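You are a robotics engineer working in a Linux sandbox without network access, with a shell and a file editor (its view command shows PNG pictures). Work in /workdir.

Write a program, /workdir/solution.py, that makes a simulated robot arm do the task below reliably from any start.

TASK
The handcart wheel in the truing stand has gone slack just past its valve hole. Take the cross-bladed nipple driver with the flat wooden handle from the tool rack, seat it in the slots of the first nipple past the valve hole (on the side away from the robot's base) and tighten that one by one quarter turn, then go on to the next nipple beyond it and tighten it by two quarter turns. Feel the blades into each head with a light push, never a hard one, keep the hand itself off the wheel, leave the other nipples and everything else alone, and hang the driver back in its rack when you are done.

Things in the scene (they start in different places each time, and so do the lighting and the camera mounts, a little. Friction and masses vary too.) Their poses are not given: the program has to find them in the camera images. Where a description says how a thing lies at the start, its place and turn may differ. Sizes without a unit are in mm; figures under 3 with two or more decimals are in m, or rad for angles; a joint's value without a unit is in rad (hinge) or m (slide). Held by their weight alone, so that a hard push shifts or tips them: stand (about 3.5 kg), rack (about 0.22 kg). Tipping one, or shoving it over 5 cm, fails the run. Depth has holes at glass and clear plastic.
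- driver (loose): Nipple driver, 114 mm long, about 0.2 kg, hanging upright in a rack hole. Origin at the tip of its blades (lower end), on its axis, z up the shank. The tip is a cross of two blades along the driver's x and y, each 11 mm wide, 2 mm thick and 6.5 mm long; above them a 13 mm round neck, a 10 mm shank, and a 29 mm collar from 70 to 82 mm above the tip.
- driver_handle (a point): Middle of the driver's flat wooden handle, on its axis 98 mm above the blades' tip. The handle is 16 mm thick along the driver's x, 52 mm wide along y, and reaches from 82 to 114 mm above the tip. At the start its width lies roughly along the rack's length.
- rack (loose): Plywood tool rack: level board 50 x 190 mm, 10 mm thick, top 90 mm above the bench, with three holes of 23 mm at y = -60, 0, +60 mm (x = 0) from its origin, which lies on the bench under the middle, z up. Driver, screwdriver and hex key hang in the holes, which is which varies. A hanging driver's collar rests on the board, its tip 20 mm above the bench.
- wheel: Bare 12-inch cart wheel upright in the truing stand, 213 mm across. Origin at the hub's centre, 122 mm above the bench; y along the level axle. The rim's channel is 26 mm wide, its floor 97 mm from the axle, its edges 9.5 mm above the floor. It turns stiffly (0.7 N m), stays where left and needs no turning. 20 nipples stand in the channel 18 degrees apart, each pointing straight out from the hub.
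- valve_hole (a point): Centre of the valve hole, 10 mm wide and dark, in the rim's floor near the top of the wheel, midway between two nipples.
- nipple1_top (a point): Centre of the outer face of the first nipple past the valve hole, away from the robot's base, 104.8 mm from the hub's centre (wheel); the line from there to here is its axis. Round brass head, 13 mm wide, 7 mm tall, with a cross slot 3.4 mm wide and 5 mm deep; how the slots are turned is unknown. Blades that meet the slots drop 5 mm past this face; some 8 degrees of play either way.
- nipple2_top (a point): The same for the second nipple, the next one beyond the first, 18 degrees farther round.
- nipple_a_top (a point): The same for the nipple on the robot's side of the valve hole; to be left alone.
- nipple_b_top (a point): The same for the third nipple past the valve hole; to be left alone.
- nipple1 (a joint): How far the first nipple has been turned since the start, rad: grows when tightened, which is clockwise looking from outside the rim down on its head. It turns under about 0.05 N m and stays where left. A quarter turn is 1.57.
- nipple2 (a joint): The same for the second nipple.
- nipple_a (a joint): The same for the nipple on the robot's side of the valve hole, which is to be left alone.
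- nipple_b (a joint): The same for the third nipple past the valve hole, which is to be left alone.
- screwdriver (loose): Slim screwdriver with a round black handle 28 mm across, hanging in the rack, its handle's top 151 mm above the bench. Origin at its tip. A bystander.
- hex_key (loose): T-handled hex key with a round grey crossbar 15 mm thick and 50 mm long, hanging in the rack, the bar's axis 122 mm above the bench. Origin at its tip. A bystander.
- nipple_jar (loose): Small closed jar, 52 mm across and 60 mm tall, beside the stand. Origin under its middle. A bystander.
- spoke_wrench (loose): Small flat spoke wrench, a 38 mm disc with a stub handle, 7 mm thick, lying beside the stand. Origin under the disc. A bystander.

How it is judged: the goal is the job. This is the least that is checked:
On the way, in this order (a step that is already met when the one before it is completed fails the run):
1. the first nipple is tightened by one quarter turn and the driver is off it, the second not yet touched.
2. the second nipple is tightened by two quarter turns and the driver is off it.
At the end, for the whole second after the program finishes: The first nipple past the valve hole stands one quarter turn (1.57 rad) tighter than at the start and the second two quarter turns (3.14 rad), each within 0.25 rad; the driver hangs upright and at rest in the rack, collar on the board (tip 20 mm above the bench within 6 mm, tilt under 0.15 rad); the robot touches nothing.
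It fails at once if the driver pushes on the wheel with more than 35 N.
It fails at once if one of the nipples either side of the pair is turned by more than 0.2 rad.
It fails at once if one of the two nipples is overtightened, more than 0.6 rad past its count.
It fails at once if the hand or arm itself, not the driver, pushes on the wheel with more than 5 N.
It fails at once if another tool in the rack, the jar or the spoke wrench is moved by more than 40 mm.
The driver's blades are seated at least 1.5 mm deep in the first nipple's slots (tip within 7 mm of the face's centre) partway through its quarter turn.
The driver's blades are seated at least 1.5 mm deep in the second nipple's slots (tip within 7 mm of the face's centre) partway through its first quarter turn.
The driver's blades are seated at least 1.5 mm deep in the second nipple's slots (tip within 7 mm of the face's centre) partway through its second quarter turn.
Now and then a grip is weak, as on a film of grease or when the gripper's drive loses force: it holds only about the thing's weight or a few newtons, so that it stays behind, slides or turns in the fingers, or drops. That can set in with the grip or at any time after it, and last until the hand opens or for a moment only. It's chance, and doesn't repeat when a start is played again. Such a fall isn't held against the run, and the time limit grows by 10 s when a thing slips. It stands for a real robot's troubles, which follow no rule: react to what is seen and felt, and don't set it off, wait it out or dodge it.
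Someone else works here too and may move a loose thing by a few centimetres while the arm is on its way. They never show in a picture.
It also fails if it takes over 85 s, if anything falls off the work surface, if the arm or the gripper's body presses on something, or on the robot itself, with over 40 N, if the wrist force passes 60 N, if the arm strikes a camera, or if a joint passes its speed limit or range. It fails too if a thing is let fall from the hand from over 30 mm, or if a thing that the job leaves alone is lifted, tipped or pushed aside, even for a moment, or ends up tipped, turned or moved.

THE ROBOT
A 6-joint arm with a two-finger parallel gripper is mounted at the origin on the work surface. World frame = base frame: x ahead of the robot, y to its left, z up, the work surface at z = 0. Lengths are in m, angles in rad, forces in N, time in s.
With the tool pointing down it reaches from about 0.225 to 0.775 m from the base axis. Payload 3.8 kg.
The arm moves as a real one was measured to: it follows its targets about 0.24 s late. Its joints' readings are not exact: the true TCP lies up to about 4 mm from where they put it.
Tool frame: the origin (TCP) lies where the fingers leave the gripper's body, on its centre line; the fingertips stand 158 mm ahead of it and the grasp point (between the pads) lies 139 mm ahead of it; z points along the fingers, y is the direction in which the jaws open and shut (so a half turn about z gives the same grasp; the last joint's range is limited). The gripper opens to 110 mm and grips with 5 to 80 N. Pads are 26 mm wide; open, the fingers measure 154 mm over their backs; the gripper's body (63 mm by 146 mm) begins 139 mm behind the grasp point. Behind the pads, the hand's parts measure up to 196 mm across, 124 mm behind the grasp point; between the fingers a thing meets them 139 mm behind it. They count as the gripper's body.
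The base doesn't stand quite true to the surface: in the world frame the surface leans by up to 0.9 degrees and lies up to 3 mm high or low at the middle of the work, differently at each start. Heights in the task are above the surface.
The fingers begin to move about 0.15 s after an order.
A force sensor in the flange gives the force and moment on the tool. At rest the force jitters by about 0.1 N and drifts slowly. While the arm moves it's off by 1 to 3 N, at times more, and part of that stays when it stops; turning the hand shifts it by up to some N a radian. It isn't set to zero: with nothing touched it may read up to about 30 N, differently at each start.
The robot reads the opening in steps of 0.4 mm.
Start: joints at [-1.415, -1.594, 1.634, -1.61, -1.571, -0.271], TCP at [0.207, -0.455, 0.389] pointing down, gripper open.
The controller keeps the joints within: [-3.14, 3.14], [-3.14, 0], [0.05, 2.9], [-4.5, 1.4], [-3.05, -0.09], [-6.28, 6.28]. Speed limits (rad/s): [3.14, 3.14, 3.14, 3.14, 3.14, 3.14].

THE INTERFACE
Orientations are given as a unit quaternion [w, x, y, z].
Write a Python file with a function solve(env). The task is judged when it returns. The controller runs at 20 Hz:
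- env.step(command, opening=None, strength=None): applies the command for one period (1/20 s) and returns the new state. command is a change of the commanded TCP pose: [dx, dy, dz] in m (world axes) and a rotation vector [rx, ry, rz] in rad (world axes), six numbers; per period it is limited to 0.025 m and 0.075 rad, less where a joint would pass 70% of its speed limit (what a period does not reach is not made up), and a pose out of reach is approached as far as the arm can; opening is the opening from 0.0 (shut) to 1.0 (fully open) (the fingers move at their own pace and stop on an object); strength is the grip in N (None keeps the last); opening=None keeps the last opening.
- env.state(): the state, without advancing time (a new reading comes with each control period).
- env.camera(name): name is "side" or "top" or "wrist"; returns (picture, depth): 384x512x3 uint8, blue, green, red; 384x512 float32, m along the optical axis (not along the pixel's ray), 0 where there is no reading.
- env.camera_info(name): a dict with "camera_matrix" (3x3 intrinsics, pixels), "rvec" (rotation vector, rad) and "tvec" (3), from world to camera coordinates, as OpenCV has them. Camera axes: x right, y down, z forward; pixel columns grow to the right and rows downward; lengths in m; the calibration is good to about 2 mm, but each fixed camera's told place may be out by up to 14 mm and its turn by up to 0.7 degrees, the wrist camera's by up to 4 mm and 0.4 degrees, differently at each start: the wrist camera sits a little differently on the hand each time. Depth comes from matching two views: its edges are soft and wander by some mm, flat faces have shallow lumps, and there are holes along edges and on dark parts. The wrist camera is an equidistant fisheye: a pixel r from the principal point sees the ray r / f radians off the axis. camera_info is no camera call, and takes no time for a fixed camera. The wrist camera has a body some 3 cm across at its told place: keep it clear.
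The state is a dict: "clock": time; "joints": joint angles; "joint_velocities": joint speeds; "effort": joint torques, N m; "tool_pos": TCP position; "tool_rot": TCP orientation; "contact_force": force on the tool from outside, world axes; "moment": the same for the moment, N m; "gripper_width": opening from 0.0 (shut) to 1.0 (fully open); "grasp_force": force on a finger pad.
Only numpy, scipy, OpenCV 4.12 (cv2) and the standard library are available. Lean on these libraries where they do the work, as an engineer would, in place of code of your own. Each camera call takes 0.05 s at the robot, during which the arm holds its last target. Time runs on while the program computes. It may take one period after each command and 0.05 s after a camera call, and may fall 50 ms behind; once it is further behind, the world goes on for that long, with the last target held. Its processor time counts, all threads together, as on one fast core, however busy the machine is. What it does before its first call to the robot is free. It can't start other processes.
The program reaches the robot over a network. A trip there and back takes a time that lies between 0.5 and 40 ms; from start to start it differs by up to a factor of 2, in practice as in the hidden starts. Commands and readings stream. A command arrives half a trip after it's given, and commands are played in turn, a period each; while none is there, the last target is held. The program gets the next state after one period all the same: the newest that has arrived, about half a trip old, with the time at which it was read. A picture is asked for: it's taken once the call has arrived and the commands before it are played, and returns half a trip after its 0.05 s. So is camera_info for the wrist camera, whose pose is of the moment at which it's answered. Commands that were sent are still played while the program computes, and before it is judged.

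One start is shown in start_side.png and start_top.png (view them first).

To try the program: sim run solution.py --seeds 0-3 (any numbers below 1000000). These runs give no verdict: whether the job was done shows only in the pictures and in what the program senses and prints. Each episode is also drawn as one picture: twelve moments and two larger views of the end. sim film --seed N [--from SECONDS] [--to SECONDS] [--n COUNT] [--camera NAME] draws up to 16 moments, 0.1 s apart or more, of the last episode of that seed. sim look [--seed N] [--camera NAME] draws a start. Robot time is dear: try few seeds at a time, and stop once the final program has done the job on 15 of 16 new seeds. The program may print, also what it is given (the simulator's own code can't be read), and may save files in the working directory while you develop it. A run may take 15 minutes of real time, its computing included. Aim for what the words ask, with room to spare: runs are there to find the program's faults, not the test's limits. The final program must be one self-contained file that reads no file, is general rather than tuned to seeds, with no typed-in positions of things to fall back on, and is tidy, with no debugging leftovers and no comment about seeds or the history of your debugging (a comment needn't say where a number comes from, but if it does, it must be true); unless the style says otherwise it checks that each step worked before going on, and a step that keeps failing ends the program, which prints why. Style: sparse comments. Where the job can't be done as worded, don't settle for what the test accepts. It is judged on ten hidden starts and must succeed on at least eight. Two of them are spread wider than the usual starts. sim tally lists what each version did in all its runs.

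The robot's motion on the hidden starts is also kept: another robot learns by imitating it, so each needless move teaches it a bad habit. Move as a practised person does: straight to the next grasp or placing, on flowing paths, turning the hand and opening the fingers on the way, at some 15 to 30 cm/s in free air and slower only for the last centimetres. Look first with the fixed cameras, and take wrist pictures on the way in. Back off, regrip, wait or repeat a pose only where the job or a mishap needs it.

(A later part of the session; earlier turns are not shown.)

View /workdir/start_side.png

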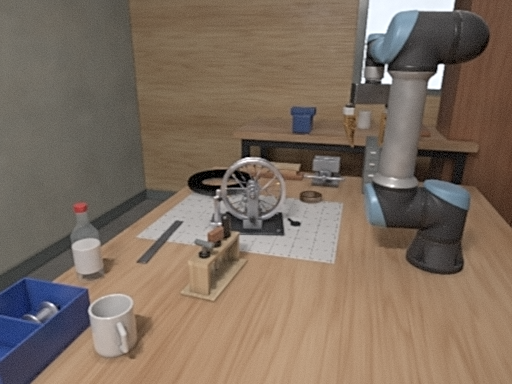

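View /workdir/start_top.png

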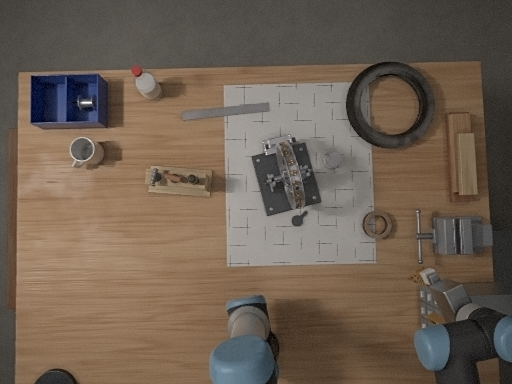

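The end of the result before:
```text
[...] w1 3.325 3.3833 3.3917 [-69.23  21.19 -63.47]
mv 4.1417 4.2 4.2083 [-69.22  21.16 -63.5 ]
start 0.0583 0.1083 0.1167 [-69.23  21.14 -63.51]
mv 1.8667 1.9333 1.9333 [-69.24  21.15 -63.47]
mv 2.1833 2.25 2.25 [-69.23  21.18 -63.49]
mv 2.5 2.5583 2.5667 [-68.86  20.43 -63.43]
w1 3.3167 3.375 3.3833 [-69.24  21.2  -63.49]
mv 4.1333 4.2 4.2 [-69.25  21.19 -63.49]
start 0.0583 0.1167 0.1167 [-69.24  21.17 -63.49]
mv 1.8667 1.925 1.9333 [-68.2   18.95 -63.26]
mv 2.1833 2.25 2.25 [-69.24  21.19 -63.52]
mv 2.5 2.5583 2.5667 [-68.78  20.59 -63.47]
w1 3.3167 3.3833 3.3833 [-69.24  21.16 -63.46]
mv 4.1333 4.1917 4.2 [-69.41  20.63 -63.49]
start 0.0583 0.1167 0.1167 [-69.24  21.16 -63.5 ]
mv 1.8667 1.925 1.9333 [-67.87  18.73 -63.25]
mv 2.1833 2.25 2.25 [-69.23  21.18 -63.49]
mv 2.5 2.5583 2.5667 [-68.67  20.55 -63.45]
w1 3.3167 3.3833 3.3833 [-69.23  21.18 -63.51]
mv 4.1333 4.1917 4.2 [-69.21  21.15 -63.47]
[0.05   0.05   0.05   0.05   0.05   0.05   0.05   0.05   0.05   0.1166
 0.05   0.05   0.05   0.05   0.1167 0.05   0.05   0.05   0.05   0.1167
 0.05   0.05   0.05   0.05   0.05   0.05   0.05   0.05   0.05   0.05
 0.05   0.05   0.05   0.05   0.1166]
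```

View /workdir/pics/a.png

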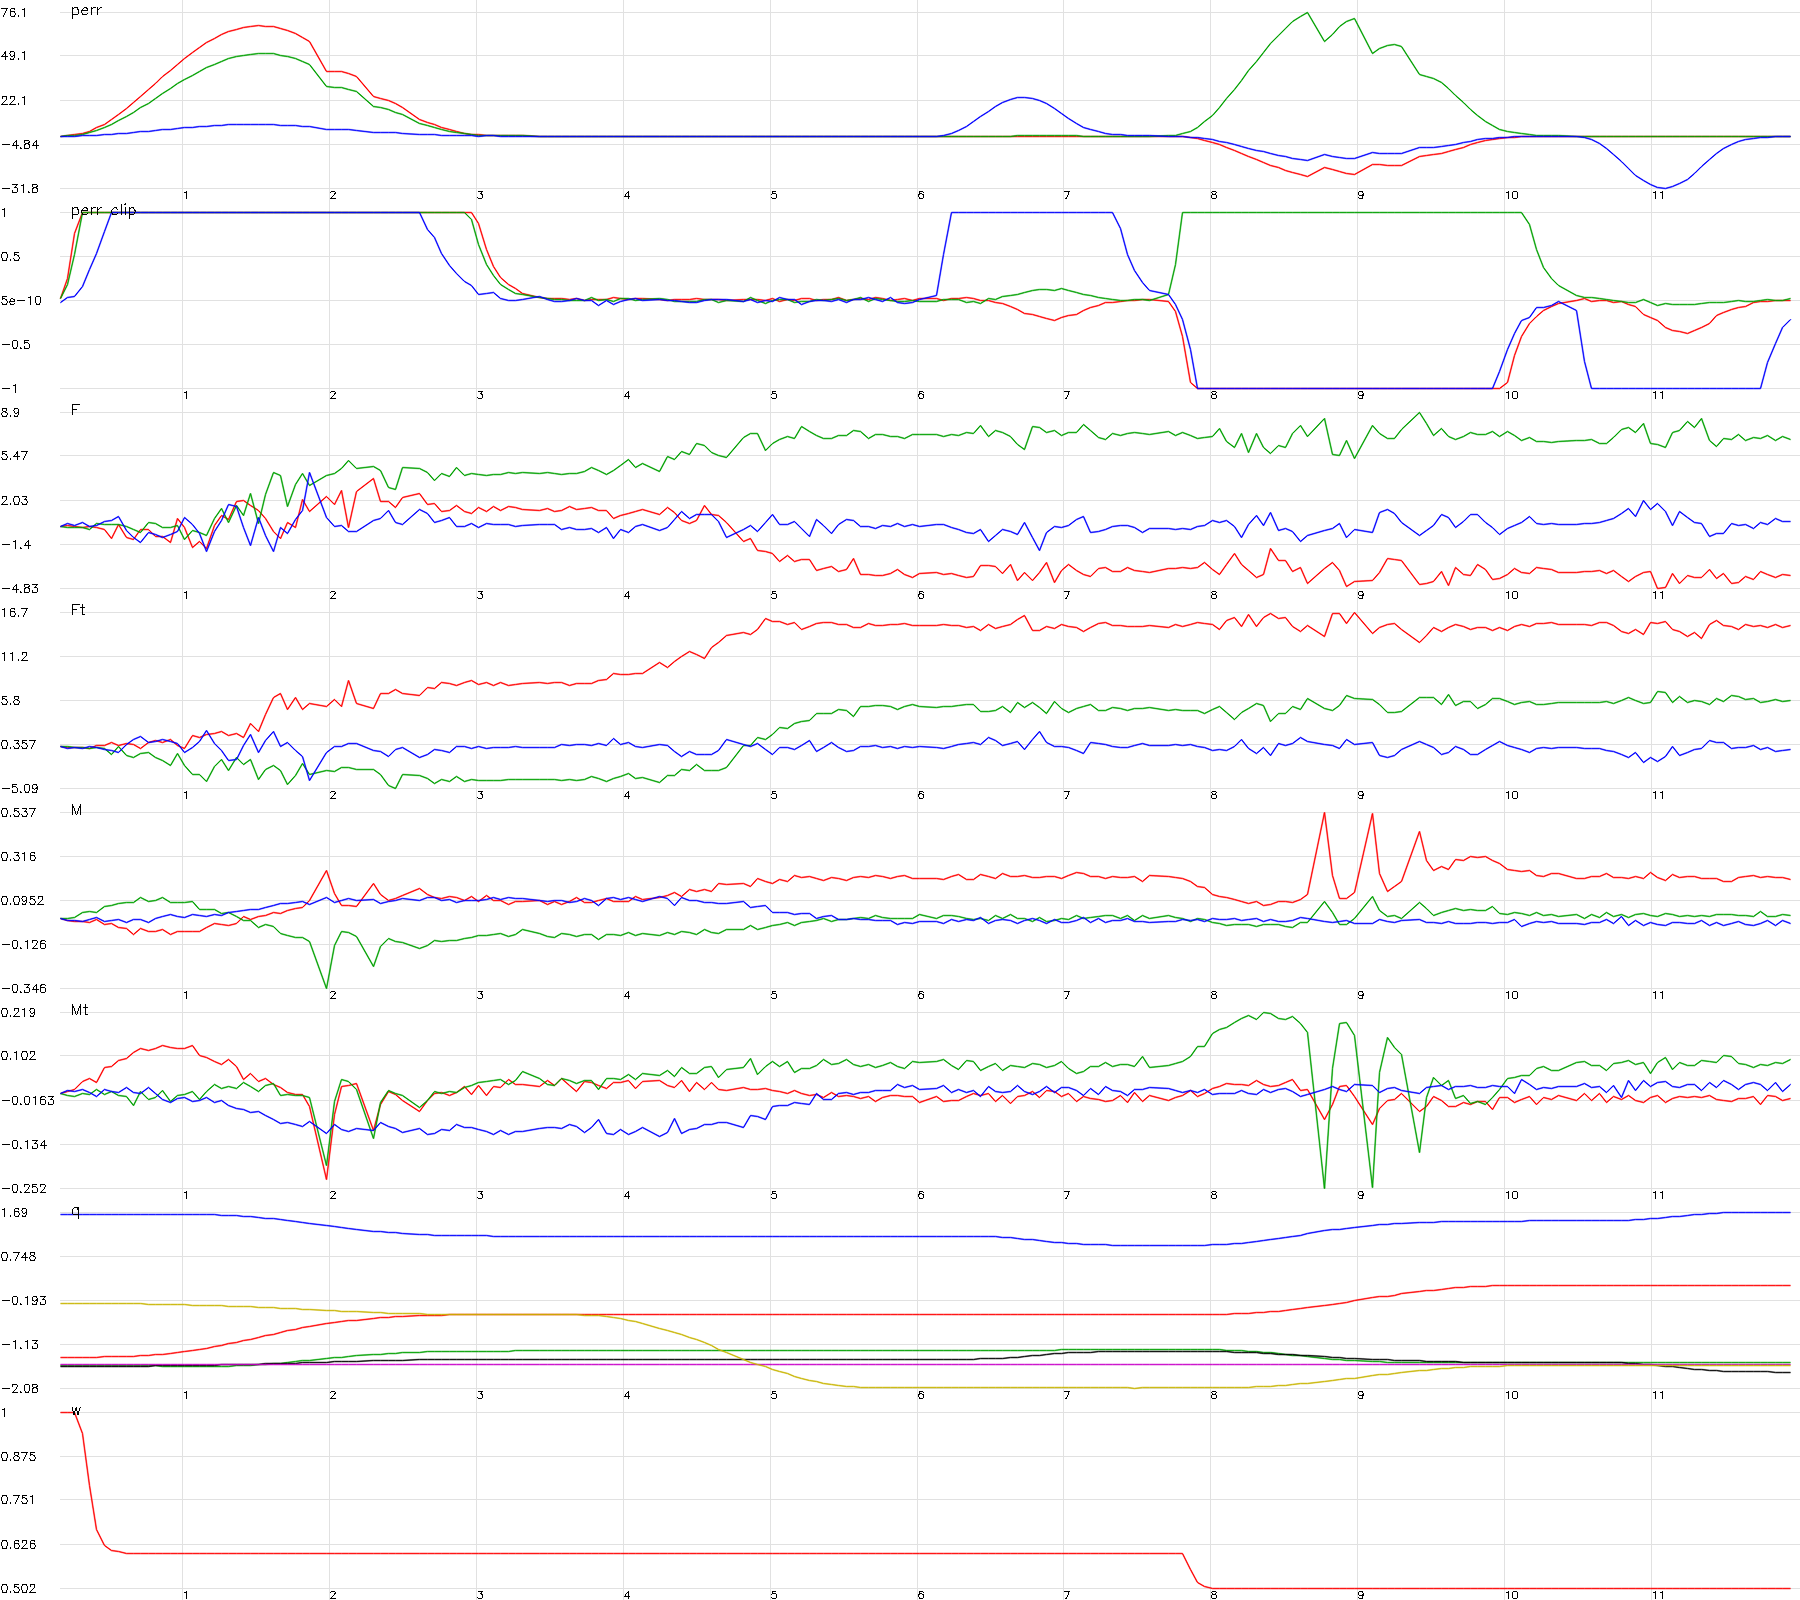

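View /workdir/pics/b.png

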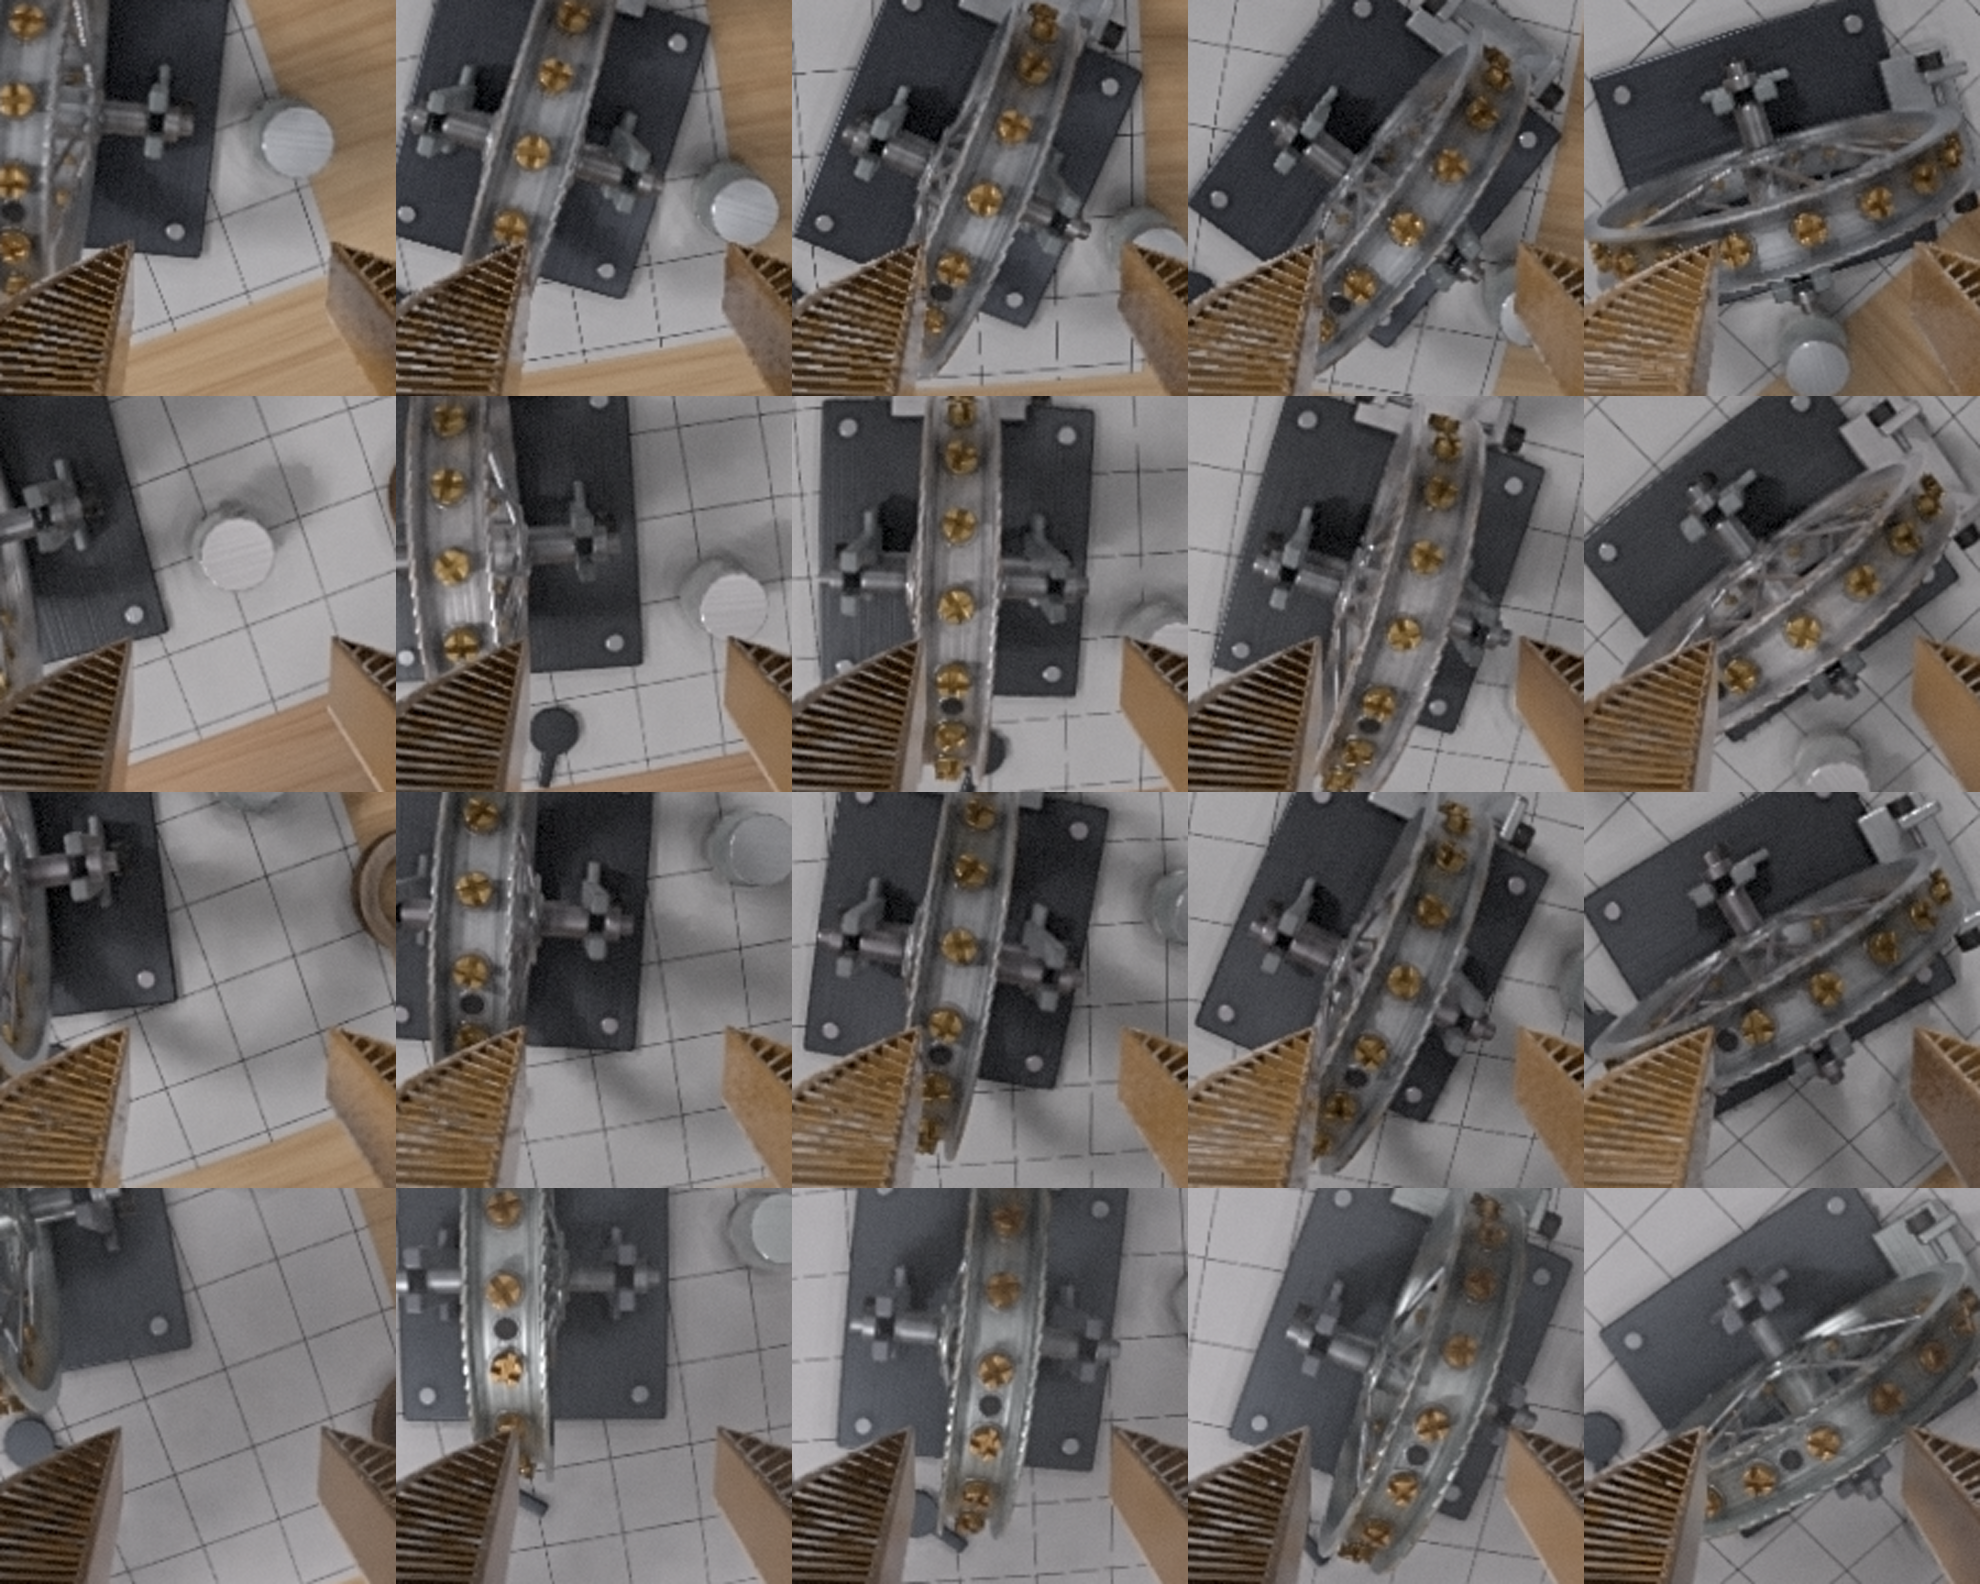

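```bash
cd /workdir; cat > w1.py <<'E'
import pickle,glob,cv2,numpy as np,time
from scipy.spatial.transform import Rotation as Rot, Slerp
from scipy.optimize import least_squares
from scipy.interpolate import CubicSpline
np.set_printoptions(precision=3,suppress=True,linewidth=160)
out=[]
for f in sorted(glob.glob('data/ex1_*')):
    d=pickle.load(open(f,'rb'));L=d['log']+[p[k] for p in d['pics'] for k in('s0','s1','s2')]
    L=sorted({s['clock']:s for s in L}.values(),key=lambda s:s['clock'])
    t=[s['clock'] for s in L];ps=CubicSpline(t,[s['tool_pos'] for s in L]);rs=Slerp(t,Rot.from_quat([s['tool_rot'] for s in L],scalar_first=True))
    p=d['pics'][0];i=p['info'];K=i['camera_matrix'];Rc=Rot.from_rotvec(i['rvec']).as_matrix();Rt=rs(p['s2']['clock']).as_matrix()
    mt=Rt.T@(-Rc.T@i['tvec']-ps(p['s2']['clock']));mR=Rt.T@Rc.T
    def ray(uv):
        a=(uv-K[:2,2])/K[0,0];r=np.linalg.norm(a,axis=-1,keepdims=True)+1e-12
        return np.concatenate([a/r*np.tan(r),np.ones_like(r)],-1)
    def proj(P):
        r=np.linalg.norm(P[...,:2],axis=-1,keepdims=True)+1e-12
        return K[:2,2]+K[0,0]*np.arctan2(r,P[...,2:])*P[...,:2]/r
    w=d['o']['wheel'];yaw=(w[2]+np.pi/2)%np.pi-np.pi/2
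    obs=[]
    for n,p in enumerate(d['pics'][1:9],1):
        im,z=p['im'];f32=cv2.GaussianBlur(im.astype('f4'),(0,0),0.7)
        ch=(f32[...,2]-f32[...,0])/(f32.sum(2)+30)
        nn,Lb,st,ce=cv2.connectedComponentsWithStats((ch>0.13).astype('u1'))
        T=p['s1']['clock']-0.05
        for j in range(1,nn):
            if not 60<st[j,4]<350: continue
            zz=z[Lb==j];zz=zz[zz>0]
            if len(zz)<10: continue
            P=rs(T).apply(mt+mR@(ray(ce[j])*np.median(zz)))+ps(T)
            if P[2]>0.185 and np.linalg.norm(P[:2]-w[1])<0.12: obs.append((n,p['s1']['clock'],*ce[j],np.median(zz),*P,st[j,4]))
    O=np.array(obs);P=O[:,5:8]
    def loc(x,P): return Rot.from_euler('z',x[3]).inv().apply(P-x[:3])
    def r0(x):
        q=loc(x,P);return np.r_[np.hypot(q[:,0],q[:,2])-0.102,q[:,1]]
    x=least_squares(r0,[*w[1],0.122,yaw],loss='cauchy',f_scale=0.003).x
    q=loc(x,P);a=np.arctan2(q[:,0],q[:,2]);ph=np.angle(np.exp(20j*a).sum())/20;k=np.round((a-ph)/np.radians(18))
    print(f,len(O),x,np.degrees(ph))
    def res(v):
        W=Rot.from_euler('ZX',v[3:5]);a=v[5]+k*np.radians(18)
        N=v[:3]+W.apply(0.1013*np.c_[np.sin(a),0*a,np.cos(a)])
        T=O[:,1]+v[12];c=(rs(T).inv().apply(N-ps(T))-mt-v[6:9])@(mR@Rot.from_rotvec(v[9:12]).as_matrix())
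        return np.r_[((proj(c)-O[:,2:4])/0.3).ravel(),(c[:,2]-O[:,4])/0.02,v[6:9]/0.0025,v[9:12]/0.004,v[4]/0.01]
    s=least_squares(res,np.r_[x,0,ph,np.zeros(6),-0.03],loss='soft_l1',x_scale=0.001);v=s.x
    r=res(v);e=r[:2*len(O)].reshape(-1,2)*.3;sd=np.sqrt(np.diag(np.linalg.inv(s.jac.T@s.jac)))
    print(v[:3],np.degrees(v[3:6]),v[6:9]*1000,np.degrees(v[9:12]),'dt',v[12],'rms',e.std(0),'dz',np.median(r[2*len(O):3*len(O)])*20);print('sd',sd*1000)
    for n in range(1,9): m=O[:,0]==n;print(n,m.sum(),e[m].mean(0),e[m].std(0))
    rows=[]
    for kk in (-2,-1,0,1):
        row=[]
        for p in d['pics'][1:9]:
            W=Rot.from_euler('ZXY',[v[3],v[4],v[5]+kk*np.radians(18)]);g=np.linspace(-.01,.01,60);X,Y=np.meshgrid(g,g)
            N=v[:3]+W.apply(np.c_[X.ravel(),-Y.ravel(),0*X.ravel()+.1048]);T=p['s1']['clock']+v[12]
            c=(rs(T).inv().apply(N-ps(T))-mt-v[6:9])@(mR@Rot.from_rotvec(v[9:12]).as_matrix())
            im=cv2.remap(p['im'][0],proj(c).reshape(60,60,2).astype('f4'),None,cv2.INTER_CUBIC);im=cv2.resize(cv2.convertScaleAbs(im,alpha=1.4),None,fx=2,fy=2)
            cv2.circle(im,(60,60),39,(0,255,0));row.append(im)
        rows.append(np.hstack(row))
    out.append(np.vstack(rows))
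cv2.imwrite('pics/a.png',np.vstack([np.hstack(out[:2]),np.hstack(out[2:])]))
E
python3 w1.py
```

View /workdir/pics/a.png

```text
data/ex1_458.pkl 35 [ 0.451 -0.283  0.12  -0.454] 6.88666082851029
[ 0.454 -0.28   0.118] [-26.781   1.713   6.756] [-2.373 -0.092 -0.002] [ 0.059 -0.128  0.402] dt -0.056084959222863925 rms [1.007 0.337] dz 2.0550109944451056
sd [0.635 0.843 2.555 3.413 9.66  5.525 0.766 0.862 2.5   2.526 2.808 2.491 1.575]
1 5 [0.544 0.06 ] [0.545 0.239]
2 4 [-0.703 -0.361] [0.382 0.08 ]
3 5 [-0.505  0.145] [1.246 0.192]
4 5 [0.098 0.21 ] [0.366 0.293]
5 4 [-0.08 -0.14] [0.106 0.115]
6 3 [1.028 0.499] [1.284 0.608]
7 4 [0.042 0.024] [0.163 0.17 ]
8 5 [-0.695 -0.101] [1.394 0.125]
data/ex1_478.pkl 44 [ 0.469 -0.088  0.125 -0.1  ] 4.57583338222183
[ 0.47  -0.085  0.125] [-6.631  1.703  5.095] [-2.125  1.191  0.004] [-0.001  0.158  0.625] dt -0.05759528925031266 rms [40.578 20.747] dz 0.40705370163024446
sd [0.476 0.665 2.556 2.497 7.106 4.953 0.874 0.8   2.5   3.072 2.647 1.88  1.02 ]
1 5 [ 0.062 -0.094] [0.231 0.328]
2 4 [0.123 0.172] [0.304 0.178]
3 7 [ -5.833 -13.118] [45.534 20.76 ]
4 7 [  0.409 -10.168] [48.361 16.096]
5 7 [ 29.314 -16.602] [71.689 41.375]
6 4 [0.071 0.133] [0.266 0.234]
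7 5 [0.543 0.382] [1.368 0.995]
8 5 [ 0.606 -0.069] [1.225 0.918]
data/ex1_522.pkl 46 [ 0.52  -0.186  0.121 -0.224] -6.877395555850982
[ 0.52  -0.184  0.121] [-13.614   1.273  -6.483] [ 1.805 -1.281  0.003] [ 0.35  -0.148  0.423] dt -0.050223486394381636 rms [26.825 13.158] dz 0.5285060343048764
sd [0.446 0.732 2.539 2.747 7.803 4.904 0.938 0.795 2.5   3.144 2.598 1.779 1.073]
1 6 [-1.174 -0.744] [1.952 1.325]
2 5 [1.286 1.108] [0.136 0.849]
3 7 [12.905 -8.802] [33.081 21.069]
4 7 [15.966 -6.341] [39.022 15.944]
5 6 [19.786 -8.788] [44.086 19.605]
6 4 [0.243 0.256] [0.432 0.331]
7 6 [-0.402 -0.234] [0.513 0.457]
8 5 [0.192 0.01 ] [0.165 0.164]
data/ex1_598.pkl 45 [ 0.601 -0.187  0.121 -0.172] -0.9596072811960582
[ 0.605 -0.19   0.126] [-9.436 -0.243 -1.851] [-0.249 -2.939  0.008] [ 0.326 -0.004  0.124] dt -0.04777302258937992 rms [43.997 26.032] dz -3.6200630425401723
sd [ 1.201  0.892  2.795  4.659  9.119 12.881  1.286  0.994  2.5    4.345  3.231  2.693  1.879]
1 4 [-0.433 -0.27 ] [0.317 0.429]
2 4 [ 5.298 -9.325] [ 6.702 19.651]
3 9 [ 17.42  -27.801] [48.642 35.112]
4 9 [ 27.163 -18.599] [53.235 24.782]
5 8 [ 40.875 -20.769] [53.926 28.253]
6 5 [-13.361  -8.066] [26.313 17.367]
7 3 [0.162 0.056] [0.463 0.344]
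8 3 [ 0.272 -0.157] [0.215 0.214]
```

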